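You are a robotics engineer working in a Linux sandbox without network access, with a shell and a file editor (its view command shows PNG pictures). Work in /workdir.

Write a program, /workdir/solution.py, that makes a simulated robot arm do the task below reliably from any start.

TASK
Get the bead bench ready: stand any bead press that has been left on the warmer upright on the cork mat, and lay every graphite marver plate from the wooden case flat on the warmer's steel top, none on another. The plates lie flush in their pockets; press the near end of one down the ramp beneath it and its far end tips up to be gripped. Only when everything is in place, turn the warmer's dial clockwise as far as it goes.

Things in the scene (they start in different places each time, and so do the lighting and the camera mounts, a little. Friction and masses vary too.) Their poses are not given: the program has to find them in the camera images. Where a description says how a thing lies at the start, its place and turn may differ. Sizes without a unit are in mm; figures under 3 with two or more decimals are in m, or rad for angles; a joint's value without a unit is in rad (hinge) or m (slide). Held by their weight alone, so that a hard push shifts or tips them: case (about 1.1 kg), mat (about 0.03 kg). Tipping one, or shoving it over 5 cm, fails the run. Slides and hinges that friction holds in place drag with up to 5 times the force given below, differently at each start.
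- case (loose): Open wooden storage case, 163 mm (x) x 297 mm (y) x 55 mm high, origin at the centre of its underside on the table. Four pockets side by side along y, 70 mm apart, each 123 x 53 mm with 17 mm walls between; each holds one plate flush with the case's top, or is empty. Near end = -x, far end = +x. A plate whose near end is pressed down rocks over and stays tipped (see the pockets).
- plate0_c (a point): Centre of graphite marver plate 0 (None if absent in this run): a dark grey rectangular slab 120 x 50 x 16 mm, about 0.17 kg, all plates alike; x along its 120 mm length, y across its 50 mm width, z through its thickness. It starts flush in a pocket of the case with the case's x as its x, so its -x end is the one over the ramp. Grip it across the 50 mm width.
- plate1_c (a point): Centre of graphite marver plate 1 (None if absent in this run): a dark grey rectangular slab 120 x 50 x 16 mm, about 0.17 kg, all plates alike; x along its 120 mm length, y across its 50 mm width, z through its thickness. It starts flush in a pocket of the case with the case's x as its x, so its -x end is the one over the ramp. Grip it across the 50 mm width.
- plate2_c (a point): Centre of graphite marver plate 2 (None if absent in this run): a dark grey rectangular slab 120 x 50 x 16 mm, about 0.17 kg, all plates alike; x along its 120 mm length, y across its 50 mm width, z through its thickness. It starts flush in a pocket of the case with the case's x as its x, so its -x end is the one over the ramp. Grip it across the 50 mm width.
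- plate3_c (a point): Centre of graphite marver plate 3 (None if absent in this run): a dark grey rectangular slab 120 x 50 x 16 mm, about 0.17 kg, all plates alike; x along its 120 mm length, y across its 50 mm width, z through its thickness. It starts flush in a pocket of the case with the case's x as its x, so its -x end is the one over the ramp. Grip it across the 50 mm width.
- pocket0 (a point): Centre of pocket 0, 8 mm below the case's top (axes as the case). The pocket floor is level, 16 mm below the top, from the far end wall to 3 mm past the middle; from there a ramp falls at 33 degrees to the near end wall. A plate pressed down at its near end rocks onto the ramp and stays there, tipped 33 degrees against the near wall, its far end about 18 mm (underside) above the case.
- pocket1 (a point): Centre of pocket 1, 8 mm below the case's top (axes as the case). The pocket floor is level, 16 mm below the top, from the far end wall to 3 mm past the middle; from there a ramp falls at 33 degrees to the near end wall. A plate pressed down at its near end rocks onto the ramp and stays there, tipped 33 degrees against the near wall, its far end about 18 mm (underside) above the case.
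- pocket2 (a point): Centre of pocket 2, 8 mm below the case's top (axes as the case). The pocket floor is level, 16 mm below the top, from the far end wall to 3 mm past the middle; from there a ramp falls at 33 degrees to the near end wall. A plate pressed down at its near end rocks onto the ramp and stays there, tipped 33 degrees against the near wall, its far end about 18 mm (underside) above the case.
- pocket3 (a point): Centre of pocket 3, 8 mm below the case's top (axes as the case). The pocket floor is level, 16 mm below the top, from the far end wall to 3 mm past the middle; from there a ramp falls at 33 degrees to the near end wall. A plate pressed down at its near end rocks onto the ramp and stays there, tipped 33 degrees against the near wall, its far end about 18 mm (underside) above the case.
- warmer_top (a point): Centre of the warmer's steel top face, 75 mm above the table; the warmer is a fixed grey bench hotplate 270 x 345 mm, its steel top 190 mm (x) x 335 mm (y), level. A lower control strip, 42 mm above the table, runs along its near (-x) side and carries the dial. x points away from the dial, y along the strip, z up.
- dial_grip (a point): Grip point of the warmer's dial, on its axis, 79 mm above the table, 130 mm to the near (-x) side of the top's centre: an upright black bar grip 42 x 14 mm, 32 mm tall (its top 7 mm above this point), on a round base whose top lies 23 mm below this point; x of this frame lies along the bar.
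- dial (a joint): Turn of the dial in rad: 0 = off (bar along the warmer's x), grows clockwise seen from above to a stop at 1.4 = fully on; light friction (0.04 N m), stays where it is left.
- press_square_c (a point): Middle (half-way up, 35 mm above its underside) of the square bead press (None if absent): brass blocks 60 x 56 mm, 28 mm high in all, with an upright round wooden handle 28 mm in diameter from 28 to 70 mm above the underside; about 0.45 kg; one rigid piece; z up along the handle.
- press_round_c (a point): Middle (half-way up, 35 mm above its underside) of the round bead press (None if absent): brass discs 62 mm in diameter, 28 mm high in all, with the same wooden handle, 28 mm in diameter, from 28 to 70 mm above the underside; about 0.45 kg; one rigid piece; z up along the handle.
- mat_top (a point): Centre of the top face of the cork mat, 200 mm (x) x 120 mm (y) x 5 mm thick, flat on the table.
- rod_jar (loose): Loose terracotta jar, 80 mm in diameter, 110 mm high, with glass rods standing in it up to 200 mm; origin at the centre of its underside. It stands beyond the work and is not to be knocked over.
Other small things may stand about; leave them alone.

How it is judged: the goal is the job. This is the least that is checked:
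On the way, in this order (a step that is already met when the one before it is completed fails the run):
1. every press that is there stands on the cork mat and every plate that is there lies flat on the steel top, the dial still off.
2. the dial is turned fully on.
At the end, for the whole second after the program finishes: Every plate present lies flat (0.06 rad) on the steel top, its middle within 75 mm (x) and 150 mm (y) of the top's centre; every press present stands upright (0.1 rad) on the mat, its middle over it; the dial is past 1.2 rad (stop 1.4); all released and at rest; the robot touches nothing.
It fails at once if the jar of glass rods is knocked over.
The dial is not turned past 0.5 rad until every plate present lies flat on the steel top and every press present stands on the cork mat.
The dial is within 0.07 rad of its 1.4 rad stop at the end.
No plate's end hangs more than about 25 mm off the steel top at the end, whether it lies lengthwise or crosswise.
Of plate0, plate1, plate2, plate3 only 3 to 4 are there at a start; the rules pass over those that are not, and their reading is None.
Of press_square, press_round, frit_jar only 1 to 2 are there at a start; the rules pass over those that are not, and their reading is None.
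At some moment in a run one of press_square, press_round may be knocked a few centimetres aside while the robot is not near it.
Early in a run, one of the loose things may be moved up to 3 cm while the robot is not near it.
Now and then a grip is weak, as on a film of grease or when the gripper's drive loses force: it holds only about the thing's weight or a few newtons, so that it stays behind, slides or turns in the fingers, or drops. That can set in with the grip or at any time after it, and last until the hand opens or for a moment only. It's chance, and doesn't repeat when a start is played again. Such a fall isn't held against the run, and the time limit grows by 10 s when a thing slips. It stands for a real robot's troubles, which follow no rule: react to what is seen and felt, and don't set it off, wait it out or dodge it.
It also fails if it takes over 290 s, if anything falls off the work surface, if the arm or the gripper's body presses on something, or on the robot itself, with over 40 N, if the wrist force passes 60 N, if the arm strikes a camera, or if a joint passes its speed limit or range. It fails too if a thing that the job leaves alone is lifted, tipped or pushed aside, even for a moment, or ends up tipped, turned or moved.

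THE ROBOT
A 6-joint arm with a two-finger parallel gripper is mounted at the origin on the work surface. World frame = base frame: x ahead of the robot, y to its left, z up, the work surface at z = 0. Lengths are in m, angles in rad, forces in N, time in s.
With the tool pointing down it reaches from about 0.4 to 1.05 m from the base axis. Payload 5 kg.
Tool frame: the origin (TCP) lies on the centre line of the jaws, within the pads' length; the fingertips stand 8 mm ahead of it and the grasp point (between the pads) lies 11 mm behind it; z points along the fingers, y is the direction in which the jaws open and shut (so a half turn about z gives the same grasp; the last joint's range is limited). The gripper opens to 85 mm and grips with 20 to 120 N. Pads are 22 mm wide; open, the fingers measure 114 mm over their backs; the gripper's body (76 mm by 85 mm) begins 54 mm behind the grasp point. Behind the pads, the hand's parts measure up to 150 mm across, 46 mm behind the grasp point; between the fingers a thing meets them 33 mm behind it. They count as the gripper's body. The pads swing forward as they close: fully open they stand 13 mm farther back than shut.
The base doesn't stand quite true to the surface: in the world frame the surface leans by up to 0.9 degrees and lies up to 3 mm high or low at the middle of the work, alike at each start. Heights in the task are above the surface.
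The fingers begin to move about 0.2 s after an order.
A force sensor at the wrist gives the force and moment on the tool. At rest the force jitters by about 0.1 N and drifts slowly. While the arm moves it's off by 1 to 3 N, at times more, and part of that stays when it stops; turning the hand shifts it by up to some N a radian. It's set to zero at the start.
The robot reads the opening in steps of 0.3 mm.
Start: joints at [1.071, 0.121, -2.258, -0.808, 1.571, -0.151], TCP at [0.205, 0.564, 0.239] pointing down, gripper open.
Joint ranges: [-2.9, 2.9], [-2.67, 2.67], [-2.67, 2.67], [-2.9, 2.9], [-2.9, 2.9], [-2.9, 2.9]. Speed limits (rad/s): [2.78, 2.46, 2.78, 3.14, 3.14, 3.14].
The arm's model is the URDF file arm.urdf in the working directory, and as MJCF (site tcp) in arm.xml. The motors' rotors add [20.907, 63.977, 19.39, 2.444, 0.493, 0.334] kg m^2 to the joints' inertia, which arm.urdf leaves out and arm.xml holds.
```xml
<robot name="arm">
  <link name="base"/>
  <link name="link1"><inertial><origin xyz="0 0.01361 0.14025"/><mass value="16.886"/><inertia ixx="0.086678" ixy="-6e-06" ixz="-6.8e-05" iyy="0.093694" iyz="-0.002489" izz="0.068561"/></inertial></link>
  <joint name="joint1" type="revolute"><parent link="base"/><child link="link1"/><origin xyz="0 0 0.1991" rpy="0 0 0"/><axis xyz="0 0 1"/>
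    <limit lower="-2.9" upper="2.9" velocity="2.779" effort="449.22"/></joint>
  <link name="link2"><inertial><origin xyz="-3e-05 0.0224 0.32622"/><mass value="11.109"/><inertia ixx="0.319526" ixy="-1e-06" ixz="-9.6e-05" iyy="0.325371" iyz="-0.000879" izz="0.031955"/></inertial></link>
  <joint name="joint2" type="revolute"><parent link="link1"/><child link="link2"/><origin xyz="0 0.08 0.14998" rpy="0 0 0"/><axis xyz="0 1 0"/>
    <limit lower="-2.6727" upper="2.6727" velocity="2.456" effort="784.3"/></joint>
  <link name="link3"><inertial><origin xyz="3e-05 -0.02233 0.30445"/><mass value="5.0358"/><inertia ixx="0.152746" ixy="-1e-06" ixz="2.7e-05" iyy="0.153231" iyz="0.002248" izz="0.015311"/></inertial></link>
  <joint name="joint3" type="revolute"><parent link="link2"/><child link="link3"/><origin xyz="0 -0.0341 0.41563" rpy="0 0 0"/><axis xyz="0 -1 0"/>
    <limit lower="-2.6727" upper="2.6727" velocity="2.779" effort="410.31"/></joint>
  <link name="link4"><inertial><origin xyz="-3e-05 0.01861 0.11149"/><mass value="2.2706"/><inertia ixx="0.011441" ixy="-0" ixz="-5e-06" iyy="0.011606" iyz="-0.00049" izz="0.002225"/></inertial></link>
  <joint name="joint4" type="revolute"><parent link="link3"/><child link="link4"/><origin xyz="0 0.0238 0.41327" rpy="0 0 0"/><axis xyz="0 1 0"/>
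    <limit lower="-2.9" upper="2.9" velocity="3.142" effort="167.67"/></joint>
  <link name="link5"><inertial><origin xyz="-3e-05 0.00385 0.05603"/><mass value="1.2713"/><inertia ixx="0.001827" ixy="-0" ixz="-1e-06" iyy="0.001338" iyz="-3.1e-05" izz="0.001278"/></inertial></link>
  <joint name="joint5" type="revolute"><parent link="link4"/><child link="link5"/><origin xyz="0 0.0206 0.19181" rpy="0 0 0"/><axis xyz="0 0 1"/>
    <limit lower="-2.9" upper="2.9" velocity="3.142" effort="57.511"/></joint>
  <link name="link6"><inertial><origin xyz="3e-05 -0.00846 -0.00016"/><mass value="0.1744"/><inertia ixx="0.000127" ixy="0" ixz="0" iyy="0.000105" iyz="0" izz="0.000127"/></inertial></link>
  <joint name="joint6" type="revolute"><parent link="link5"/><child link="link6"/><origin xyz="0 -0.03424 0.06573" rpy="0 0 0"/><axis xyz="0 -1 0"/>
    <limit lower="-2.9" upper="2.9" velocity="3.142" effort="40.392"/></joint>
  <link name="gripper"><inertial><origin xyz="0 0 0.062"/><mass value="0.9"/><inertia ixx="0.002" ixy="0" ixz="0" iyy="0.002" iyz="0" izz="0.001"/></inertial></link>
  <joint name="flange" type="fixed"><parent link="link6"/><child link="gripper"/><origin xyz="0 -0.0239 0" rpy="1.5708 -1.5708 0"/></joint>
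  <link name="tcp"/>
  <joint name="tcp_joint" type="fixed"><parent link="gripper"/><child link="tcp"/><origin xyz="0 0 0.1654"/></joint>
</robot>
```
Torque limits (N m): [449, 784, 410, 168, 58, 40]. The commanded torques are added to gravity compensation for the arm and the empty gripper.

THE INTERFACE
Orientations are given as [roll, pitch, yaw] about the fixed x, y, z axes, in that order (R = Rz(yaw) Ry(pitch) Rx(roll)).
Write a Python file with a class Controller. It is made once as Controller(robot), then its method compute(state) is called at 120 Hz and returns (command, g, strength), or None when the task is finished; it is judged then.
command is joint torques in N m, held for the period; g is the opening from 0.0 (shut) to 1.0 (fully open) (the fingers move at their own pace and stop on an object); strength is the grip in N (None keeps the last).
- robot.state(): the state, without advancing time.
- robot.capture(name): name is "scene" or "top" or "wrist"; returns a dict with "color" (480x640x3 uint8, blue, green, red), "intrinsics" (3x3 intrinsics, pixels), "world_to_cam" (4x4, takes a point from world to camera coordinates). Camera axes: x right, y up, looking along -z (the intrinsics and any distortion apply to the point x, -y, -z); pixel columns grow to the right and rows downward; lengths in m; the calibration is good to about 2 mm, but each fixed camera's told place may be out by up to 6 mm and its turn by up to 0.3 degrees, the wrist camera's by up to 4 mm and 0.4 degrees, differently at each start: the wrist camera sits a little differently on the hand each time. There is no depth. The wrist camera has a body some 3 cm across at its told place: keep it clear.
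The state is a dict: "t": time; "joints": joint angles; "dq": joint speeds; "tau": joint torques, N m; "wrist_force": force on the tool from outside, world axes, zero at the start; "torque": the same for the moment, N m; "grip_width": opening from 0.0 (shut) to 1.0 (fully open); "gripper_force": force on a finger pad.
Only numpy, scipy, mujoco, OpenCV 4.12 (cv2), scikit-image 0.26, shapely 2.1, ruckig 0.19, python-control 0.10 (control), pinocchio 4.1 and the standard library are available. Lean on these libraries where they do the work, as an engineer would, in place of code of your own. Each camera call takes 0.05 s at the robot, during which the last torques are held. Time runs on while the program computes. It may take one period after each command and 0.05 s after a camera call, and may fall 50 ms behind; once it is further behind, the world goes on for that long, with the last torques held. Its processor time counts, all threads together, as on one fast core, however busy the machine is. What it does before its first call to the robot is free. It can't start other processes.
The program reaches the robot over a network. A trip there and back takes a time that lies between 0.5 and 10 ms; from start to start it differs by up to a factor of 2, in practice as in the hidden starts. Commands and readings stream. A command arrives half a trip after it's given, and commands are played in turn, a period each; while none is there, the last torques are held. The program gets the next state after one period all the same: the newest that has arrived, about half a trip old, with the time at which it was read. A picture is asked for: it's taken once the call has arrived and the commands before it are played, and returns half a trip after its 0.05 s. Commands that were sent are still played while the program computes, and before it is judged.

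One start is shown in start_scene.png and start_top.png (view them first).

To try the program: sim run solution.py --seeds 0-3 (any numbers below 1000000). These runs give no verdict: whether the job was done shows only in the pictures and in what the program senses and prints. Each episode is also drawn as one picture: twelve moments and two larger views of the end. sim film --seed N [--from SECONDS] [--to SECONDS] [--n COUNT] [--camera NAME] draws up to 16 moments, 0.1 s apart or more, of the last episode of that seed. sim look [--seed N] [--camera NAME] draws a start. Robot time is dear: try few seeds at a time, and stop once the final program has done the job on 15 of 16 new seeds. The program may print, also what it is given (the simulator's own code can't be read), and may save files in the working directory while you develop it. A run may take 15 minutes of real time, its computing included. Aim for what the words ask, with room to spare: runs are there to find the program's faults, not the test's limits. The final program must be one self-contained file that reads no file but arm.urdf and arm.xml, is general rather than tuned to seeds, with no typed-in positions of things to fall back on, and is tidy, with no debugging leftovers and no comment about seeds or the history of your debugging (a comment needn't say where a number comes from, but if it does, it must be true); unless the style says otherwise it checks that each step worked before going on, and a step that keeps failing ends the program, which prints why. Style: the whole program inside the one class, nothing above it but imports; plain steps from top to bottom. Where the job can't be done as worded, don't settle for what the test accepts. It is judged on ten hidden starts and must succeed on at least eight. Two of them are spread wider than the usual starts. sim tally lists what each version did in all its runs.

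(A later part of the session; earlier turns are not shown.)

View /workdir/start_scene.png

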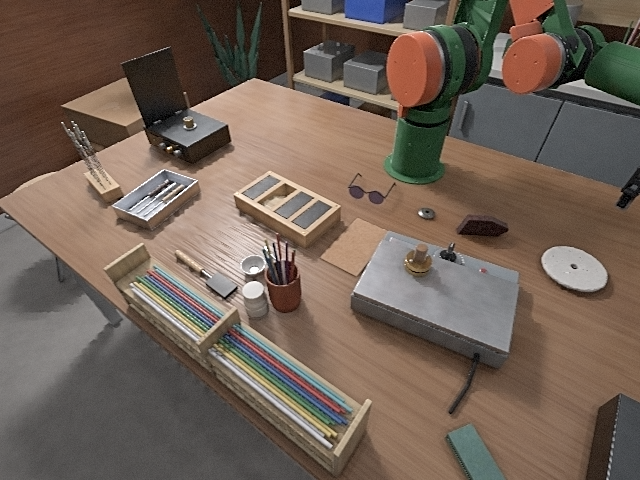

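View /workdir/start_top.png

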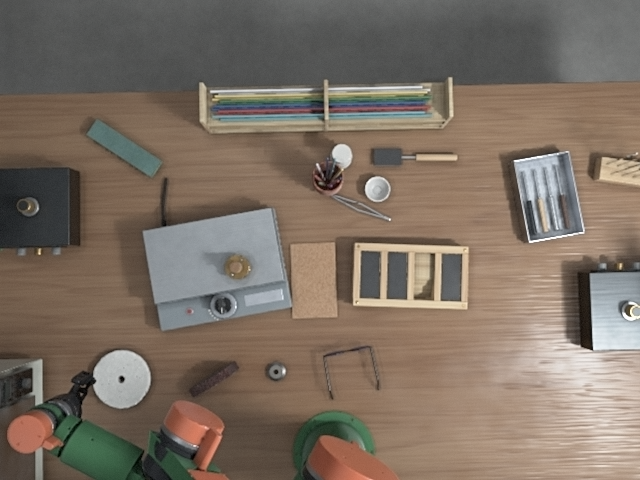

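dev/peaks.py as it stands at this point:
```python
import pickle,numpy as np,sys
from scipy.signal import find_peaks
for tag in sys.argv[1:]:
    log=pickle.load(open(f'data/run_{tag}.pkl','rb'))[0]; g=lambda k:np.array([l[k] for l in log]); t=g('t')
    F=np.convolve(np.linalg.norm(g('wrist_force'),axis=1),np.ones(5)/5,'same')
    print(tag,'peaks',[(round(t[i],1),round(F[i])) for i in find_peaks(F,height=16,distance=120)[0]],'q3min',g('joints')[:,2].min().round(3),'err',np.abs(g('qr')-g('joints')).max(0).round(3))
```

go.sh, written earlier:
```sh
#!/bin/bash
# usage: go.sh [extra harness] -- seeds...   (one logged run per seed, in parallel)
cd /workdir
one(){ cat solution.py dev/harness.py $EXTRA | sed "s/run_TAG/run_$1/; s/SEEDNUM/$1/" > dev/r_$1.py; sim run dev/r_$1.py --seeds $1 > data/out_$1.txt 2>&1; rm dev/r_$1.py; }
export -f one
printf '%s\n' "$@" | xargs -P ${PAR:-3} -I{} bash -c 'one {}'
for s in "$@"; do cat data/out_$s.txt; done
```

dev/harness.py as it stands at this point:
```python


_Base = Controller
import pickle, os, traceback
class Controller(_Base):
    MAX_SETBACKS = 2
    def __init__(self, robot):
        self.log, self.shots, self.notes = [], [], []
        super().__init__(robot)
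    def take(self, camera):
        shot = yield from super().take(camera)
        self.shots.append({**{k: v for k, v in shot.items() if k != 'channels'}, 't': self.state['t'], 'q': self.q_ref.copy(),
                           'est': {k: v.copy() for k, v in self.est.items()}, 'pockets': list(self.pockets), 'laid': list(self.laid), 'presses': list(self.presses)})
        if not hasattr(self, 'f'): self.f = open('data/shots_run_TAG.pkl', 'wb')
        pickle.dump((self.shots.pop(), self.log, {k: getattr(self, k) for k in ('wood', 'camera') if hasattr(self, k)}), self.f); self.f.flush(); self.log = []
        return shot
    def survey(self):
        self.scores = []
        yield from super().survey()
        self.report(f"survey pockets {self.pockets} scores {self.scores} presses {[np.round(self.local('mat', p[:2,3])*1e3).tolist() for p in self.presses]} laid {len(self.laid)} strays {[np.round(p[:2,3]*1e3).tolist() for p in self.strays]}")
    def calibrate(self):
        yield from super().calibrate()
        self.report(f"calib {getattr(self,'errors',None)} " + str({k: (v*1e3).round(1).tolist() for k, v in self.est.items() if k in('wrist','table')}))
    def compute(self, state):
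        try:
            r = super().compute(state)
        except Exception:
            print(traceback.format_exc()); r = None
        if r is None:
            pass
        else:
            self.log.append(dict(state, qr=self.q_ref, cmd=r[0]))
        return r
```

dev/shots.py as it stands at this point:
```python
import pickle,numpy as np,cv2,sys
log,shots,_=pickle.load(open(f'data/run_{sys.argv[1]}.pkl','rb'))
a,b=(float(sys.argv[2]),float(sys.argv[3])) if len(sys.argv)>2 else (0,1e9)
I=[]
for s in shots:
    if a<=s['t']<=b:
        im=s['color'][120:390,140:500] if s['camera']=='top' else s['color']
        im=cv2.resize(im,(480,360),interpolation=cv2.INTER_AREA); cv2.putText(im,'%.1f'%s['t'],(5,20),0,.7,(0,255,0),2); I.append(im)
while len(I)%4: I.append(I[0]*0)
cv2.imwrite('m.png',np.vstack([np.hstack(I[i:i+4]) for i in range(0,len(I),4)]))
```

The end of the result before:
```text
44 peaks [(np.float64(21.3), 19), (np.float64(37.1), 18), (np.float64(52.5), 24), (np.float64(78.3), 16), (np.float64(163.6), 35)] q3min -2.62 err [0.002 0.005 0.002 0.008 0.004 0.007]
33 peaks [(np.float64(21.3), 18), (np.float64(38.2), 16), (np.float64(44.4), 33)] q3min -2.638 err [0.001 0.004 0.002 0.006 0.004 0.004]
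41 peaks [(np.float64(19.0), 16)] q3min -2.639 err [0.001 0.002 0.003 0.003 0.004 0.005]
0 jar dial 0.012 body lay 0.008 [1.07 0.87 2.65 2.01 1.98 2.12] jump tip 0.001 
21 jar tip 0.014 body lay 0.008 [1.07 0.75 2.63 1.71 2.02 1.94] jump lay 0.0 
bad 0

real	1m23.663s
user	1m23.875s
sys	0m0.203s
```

```bash
cd /workdir && sed -i 's/scores {self.scores} //; /self.scores = \[\]/d' dev/harness.py && dev/go.sh 44 33 4; python dev/peaks.py 44 33 4; sim tally | tail -4
```

```text
seed 44: ran (186.7 s, 4.29 s of it while the program computed)
  peaks (forces smoothed over 0.04 s; joint_speed as a share of its limit): {'wrist_N': 23.7, 'joint_speed': 0.7}
  printed:
    0.2 s: 4 plates and 2 presses
    9.8 s: calib None {'wrist': [-1.8, -0.2, 3.4, -5.7, -0.1, -0.9], 'table': [3.2, -1.8, 6.1]}
    13.9 s: survey pockets [-0.105, -0.035, 0.035, 0.105] presses [[33.0, -112.0], [57.0, -201.0]] laid 0 strays []
    28.3 s: stood a press on the mat
    32.2 s: survey pockets [-0.105, -0.035, 0.035, 0.105] presses [[49.0, 18.0], [57.0, -201.0]] laid 0 strays []
    46.9 s: stood a press on the mat
    51.1 s: survey pockets [-0.105, -0.035, 0.035, 0.105] presses [[-61.0, 8.0], [53.0, 87.0]] laid 0 strays []
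    63.4 s: stood a press on the mat
    67.3 s: survey pockets [-0.105, -0.035, 0.035, 0.105] presses [[49.0, 24.0], [-61.0, 8.0]] laid 0 strays []
    86.7 s: laid a plate on the steel top
    91.5 s: survey pockets [-0.035, 0.035, 0.105] presses [[49.0, 24.0], [-61.0, 8.0]] laid 1 strays []
    111.6 s: laid a plate on the steel top
    115.5 s: survey pockets [0.035, 0.105] presses [[49.0, 24.0], [-61.0, 8.0]] laid 2 strays []
    135.3 s: laid a plate on the steel top
    140.2 s: survey pockets [0.105] presses [[49.0, 24.0], [-61.0, 8.0]] laid 3 strays []
    161.4 s: laid a plate on the steel top
    165.4 s: survey pockets [] presses [[49.0, 24.0], [-61.0, 8.0]] laid 4 strays []
    180.6 s: turned the dial to 1.40 rad, against its stop
    185.0 s: survey pockets [] presses [[49.0, 24.0], [-61.0, 8.0]] laid 4 strays []
    The bench is ready after 185 s.
seed 44 drawn, picture: /workdir/pics/film_70_44.png
1 run
seed 33: ran (154.47 s, 3.82 s of it while the program computed)
  peaks (forces smoothed over 0.04 s; joint_speed as a share of its limit): {'wrist_N': 19.39, 'joint_speed': 0.7}
  printed:
    0.2 s: 3 plates and 2 presses
    10.0 s: calib None {'wrist': [0.1, 4.0, 1.6, 0.1, -0.5, -2.2], 'table': [2.1, 0.6, 5.5]}
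    14.1 s: survey pockets [-0.035, 0.035, 0.105] presses [[136.0, -354.0], [93.0, -438.0]] laid 0 strays []
    29.1 s: stood a press on the mat
    32.8 s: survey pockets [-0.035, 0.035, 0.105] presses [[52.0, 2.0], [93.0, -438.0]] laid 0 strays []
    49.6 s: stood a press on the mat
    53.2 s: survey pockets [-0.035, 0.035, 0.105] presses [[52.0, 2.0], [-59.0, 3.0]] laid 0 strays []
    73.5 s: laid a plate on the steel top
    78.7 s: survey pockets [0.035, 0.105] presses [[-12.0, 34.0], [-62.0, 3.0]] laid 1 strays []
    83.9 s: survey pockets [0.035, 0.105] presses [[-12.0, 31.0], [-62.0, 3.0]] laid 1 strays []
    104.0 s: laid a plate on the steel top
    107.8 s: survey pockets [0.105] presses [[-12.0, 31.0], [-62.0, 3.0]] laid 2 strays []
    128.2 s: laid a plate on the steel top
    133.2 s: survey pockets [] presses [[-15.0, 31.0], [-62.0, 3.0]] laid 3 strays []
    148.6 s: turned the dial to 1.40 rad, against its stop
    152.8 s: survey pockets [] presses [[-12.0, 31.0], [-62.0, 3.0]] laid 3 strays []
    The bench is ready after 153 s.
seed 33 drawn, picture: /workdir/pics/film_72_33.png
1 run
seed 4: ran (153.32 s, 3.91 s of it while the program computed)
  peaks (forces smoothed over 0.04 s; joint_speed as a share of its limit): {'wrist_N': 8.61, 'joint_speed': 0.7}
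  printed:
    0.2 s: 4 plates and 1 presses
    11.8 s: calib None {'wrist': [0.3, 1.4, -1.6, -0.8, -0.2, 4.1], 'table': [2.8, -4.4, 7.0]}
    14.0 s: survey pockets [-0.105, -0.035, 0.035, 0.105] presses [[-66.0, 367.0]] laid 0 strays []
    29.0 s: survey pockets [-0.105, -0.035, 0.035, 0.105] presses [[-2.0, -0.0]] laid 0 strays []
    35.3 s: survey pockets [-0.105, -0.035, 0.035, 0.105] presses [[-2.0, -0.0]] laid 0 strays []
    58.9 s: laid a plate on the steel top
    61.1 s: survey pockets [-0.035, 0.035, 0.105] presses [[-2.0, -0.0]] laid 1 strays []
    84.4 s: laid a plate on the steel top
    88.0 s: survey pockets [0.035, 0.105] presses [[-2.0, -0.0]] laid 2 strays []
    110.5 s: laid a plate on the steel top
    112.8 s: survey pockets [0.105] presses [[-2.0, -0.0]] laid 3 strays []
    134.4 s: laid a plate on the steel top
    137.0 s: survey pockets [] presses [[-2.0, -0.0]] laid 4 strays []
    149.7 s: turned the dial to 1.40 rad, against its stop
    151.6 s: survey pockets [] presses [[-2.0, -0.0]] laid 4 strays []
    The bench is ready after 152 s.
seed 4 drawn, picture: /workdir/pics/film_71_4.png
1 run
44 peaks [(np.float64(21.5), 19), (np.float64(39.9), 18), (np.float64(57.7), 24), (np.float64(174.1), 23)] q3min -2.621 err [0.002 0.002 0.003 0.005 0.004 0.008]
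33 peaks [(np.float64(21.7), 18), (np.float64(40.9), 17), (np.float64(49.6), 20)] q3min -2.644 err [0.001 0.002 0.002 0.003 0.004 0.005]
4 peaks [] q3min -2.645 err [0.001 0.002 0.002 0.003 0.004 0.005]
version 23, dev/r_33.py: 1 runs, on seeds 33; peak wrist force 19 N, highest fall 0 mm, largest shift of a thing to be left alone 0 mm
version 24, dev/r_4.py: 1 runs, on seeds 4; peak wrist force 9 N, highest fall 0 mm, largest shift of a thing to be left alone 0 mm
version 25, dev/r_44.py: 1 runs, on seeds 44; peak wrist force 24 N, highest fall 0 mm, largest shift of a thing to be left alone 2 mm
The program as it stands hasn't run.
```

```bash
cd /workdir && cat dev/plot.py | head -30; python dev/plot.py data/run_4.pkl 18 27
```

View /workdir/m.png

View /workdir/pics/film_70_44.png

```text
import pickle,numpy as np,sys
import matplotlib; matplotlib.use('Agg'); import matplotlib.pyplot as plt
log=pickle.load(open(sys.argv[1],'rb'))[0]
a,b=(float(sys.argv[2]),float(sys.argv[3])) if len(sys.argv)>2 else (0,1e9)
log=[l for l in log if a<=l['t']<=b]
g=lambda k:np.array([l[k] for l in log]); t=g('t')
f,A=plt.subplots(6,1,figsize=(17,14),sharex=True)
for x,y,n in zip(A,[(g('qr')-g('joints'))*1e3,g('dq'),g('cmd'),g('wrist_force'),g('torque'),np.c_[g('grip_width')*85,g('gripper_force')]],'err dq cmd F M grip'.split()):
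    x.plot(t,y,lw=.8);x.set_ylabel(n);x.grid();x.legend(range(y.shape[1]),loc=2,ncol=6)
plt.tight_layout();plt.savefig('m.png',dpi=90)
```

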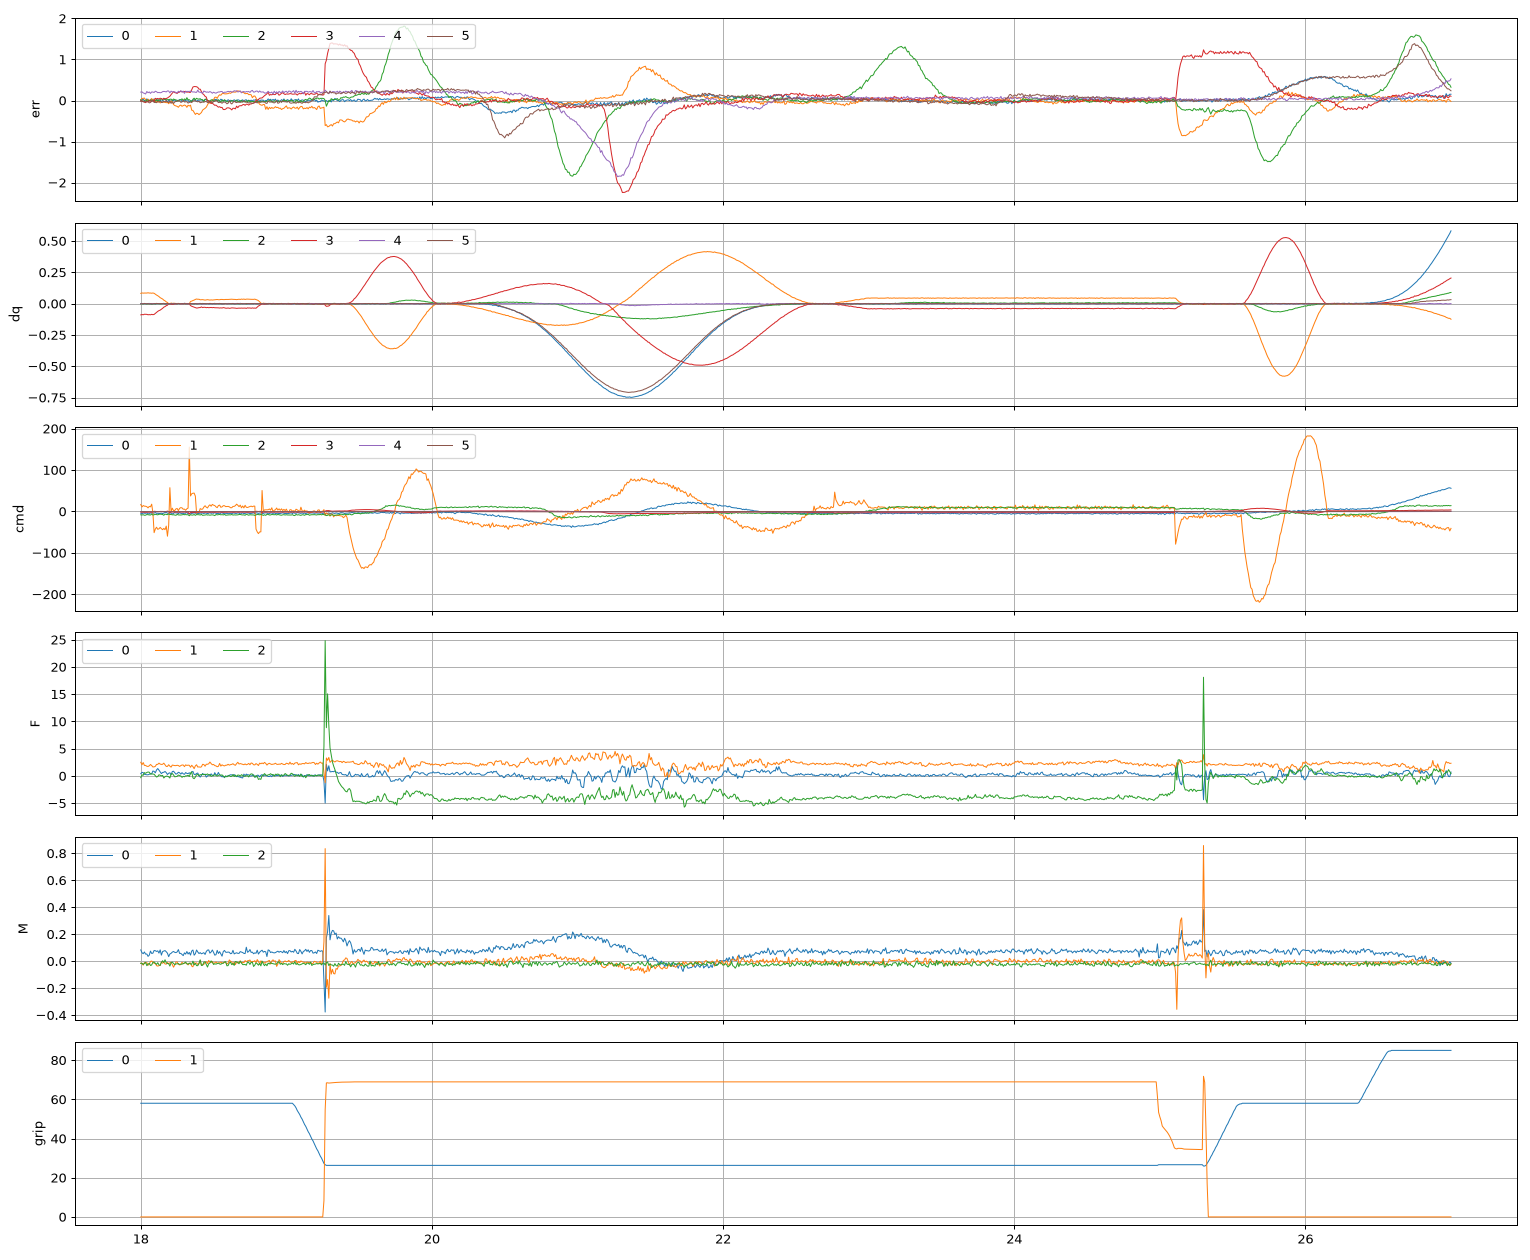

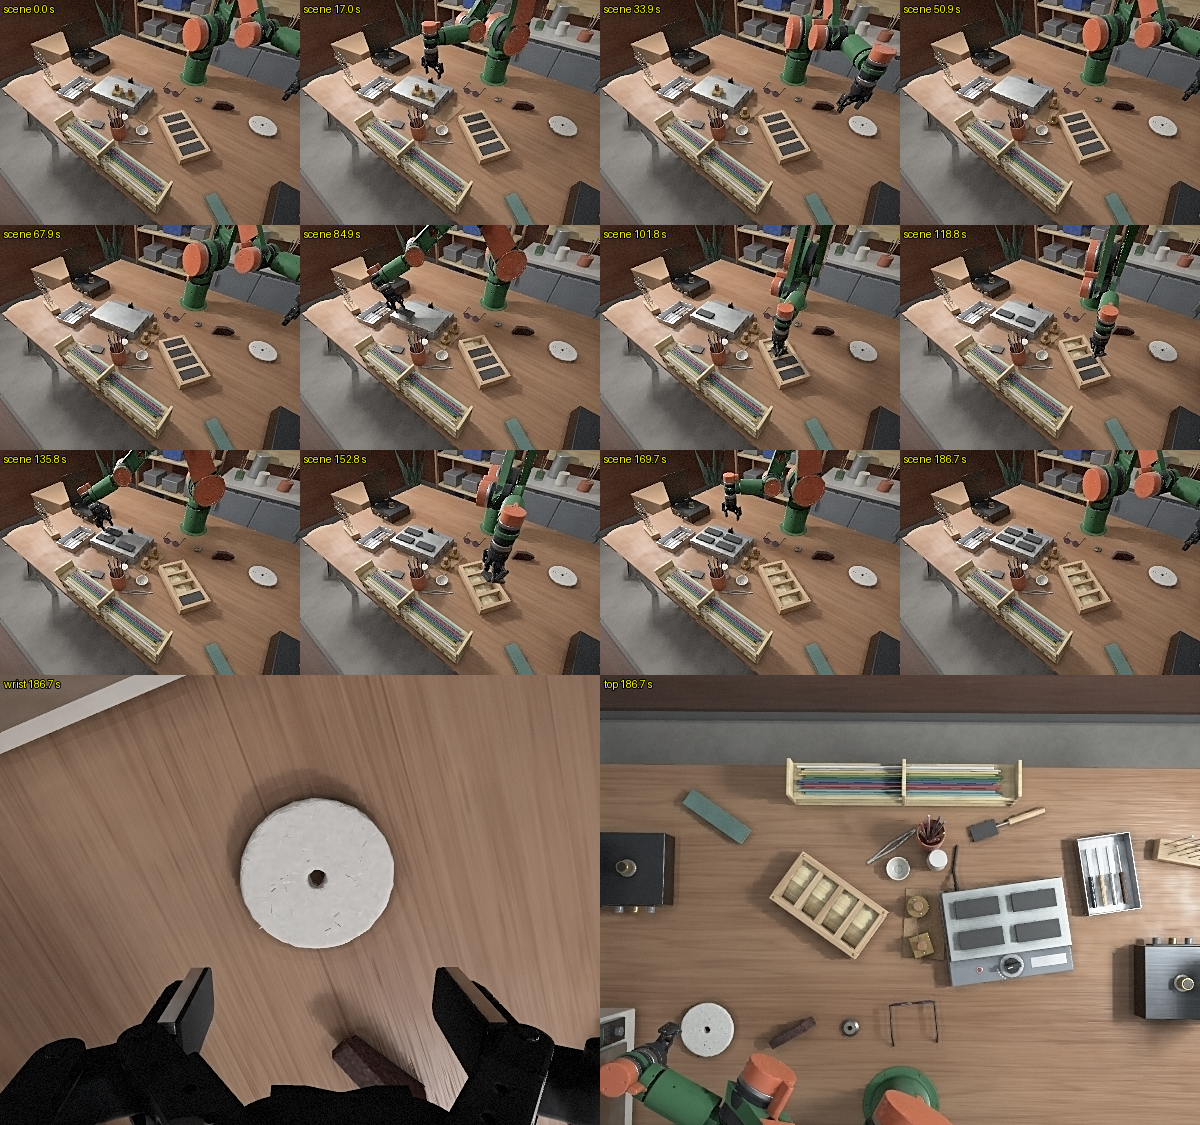

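```bash
cd /workdir && cat dev/merge.py; cat > dev/diff.py <<'EOF'
import pickle,sys,numpy as np,cv2
log,shots=pickle.load(open(f'data/run_{sys.argv[1]}.pkl','rb'))[:2]
T=[s for s in shots if s['camera']=='top']
o=[]
for a,b in [(T[0],T[-1]),(T[2],T[3]),(T[3],T[4]),(T[4],T[-1])]:
    A,B=(cv2.GaussianBlur(s['color'].astype(np.float32),(0,0),.7) for s in (a,b))
    d=np.clip(128+3*(B-A-np.median(B-A)),0,255).astype(np.uint8)[120:360,150:490]
    d=cv2.resize(d,None,fx=2.2,fy=2.2); cv2.putText(d,f"{a['t']:.0f}->{b['t']:.0f}",(5,20),0,.7,(0,0,255),2); o.append(d)
cv2.imwrite('m.png',np.vstack([np.hstack(o[:2]),np.hstack(o[2:])]))
EOF
python dev/diff.py 44
```

View /workdir/m.png

```text
import pickle,sys,os
for t in sys.argv[1:]:
    f=open(f'data/shots_run_{t}.pkl','rb'); L=[];S=[]
    try:
        while 1: s,l,x=pickle.load(f); L+=l; S.append(s)
    except EOFError: pass
    pickle.dump((L,S,x),open(f'data/run_{t}.pkl','wb')); os.remove(f'data/shots_run_{t}.pkl')
```

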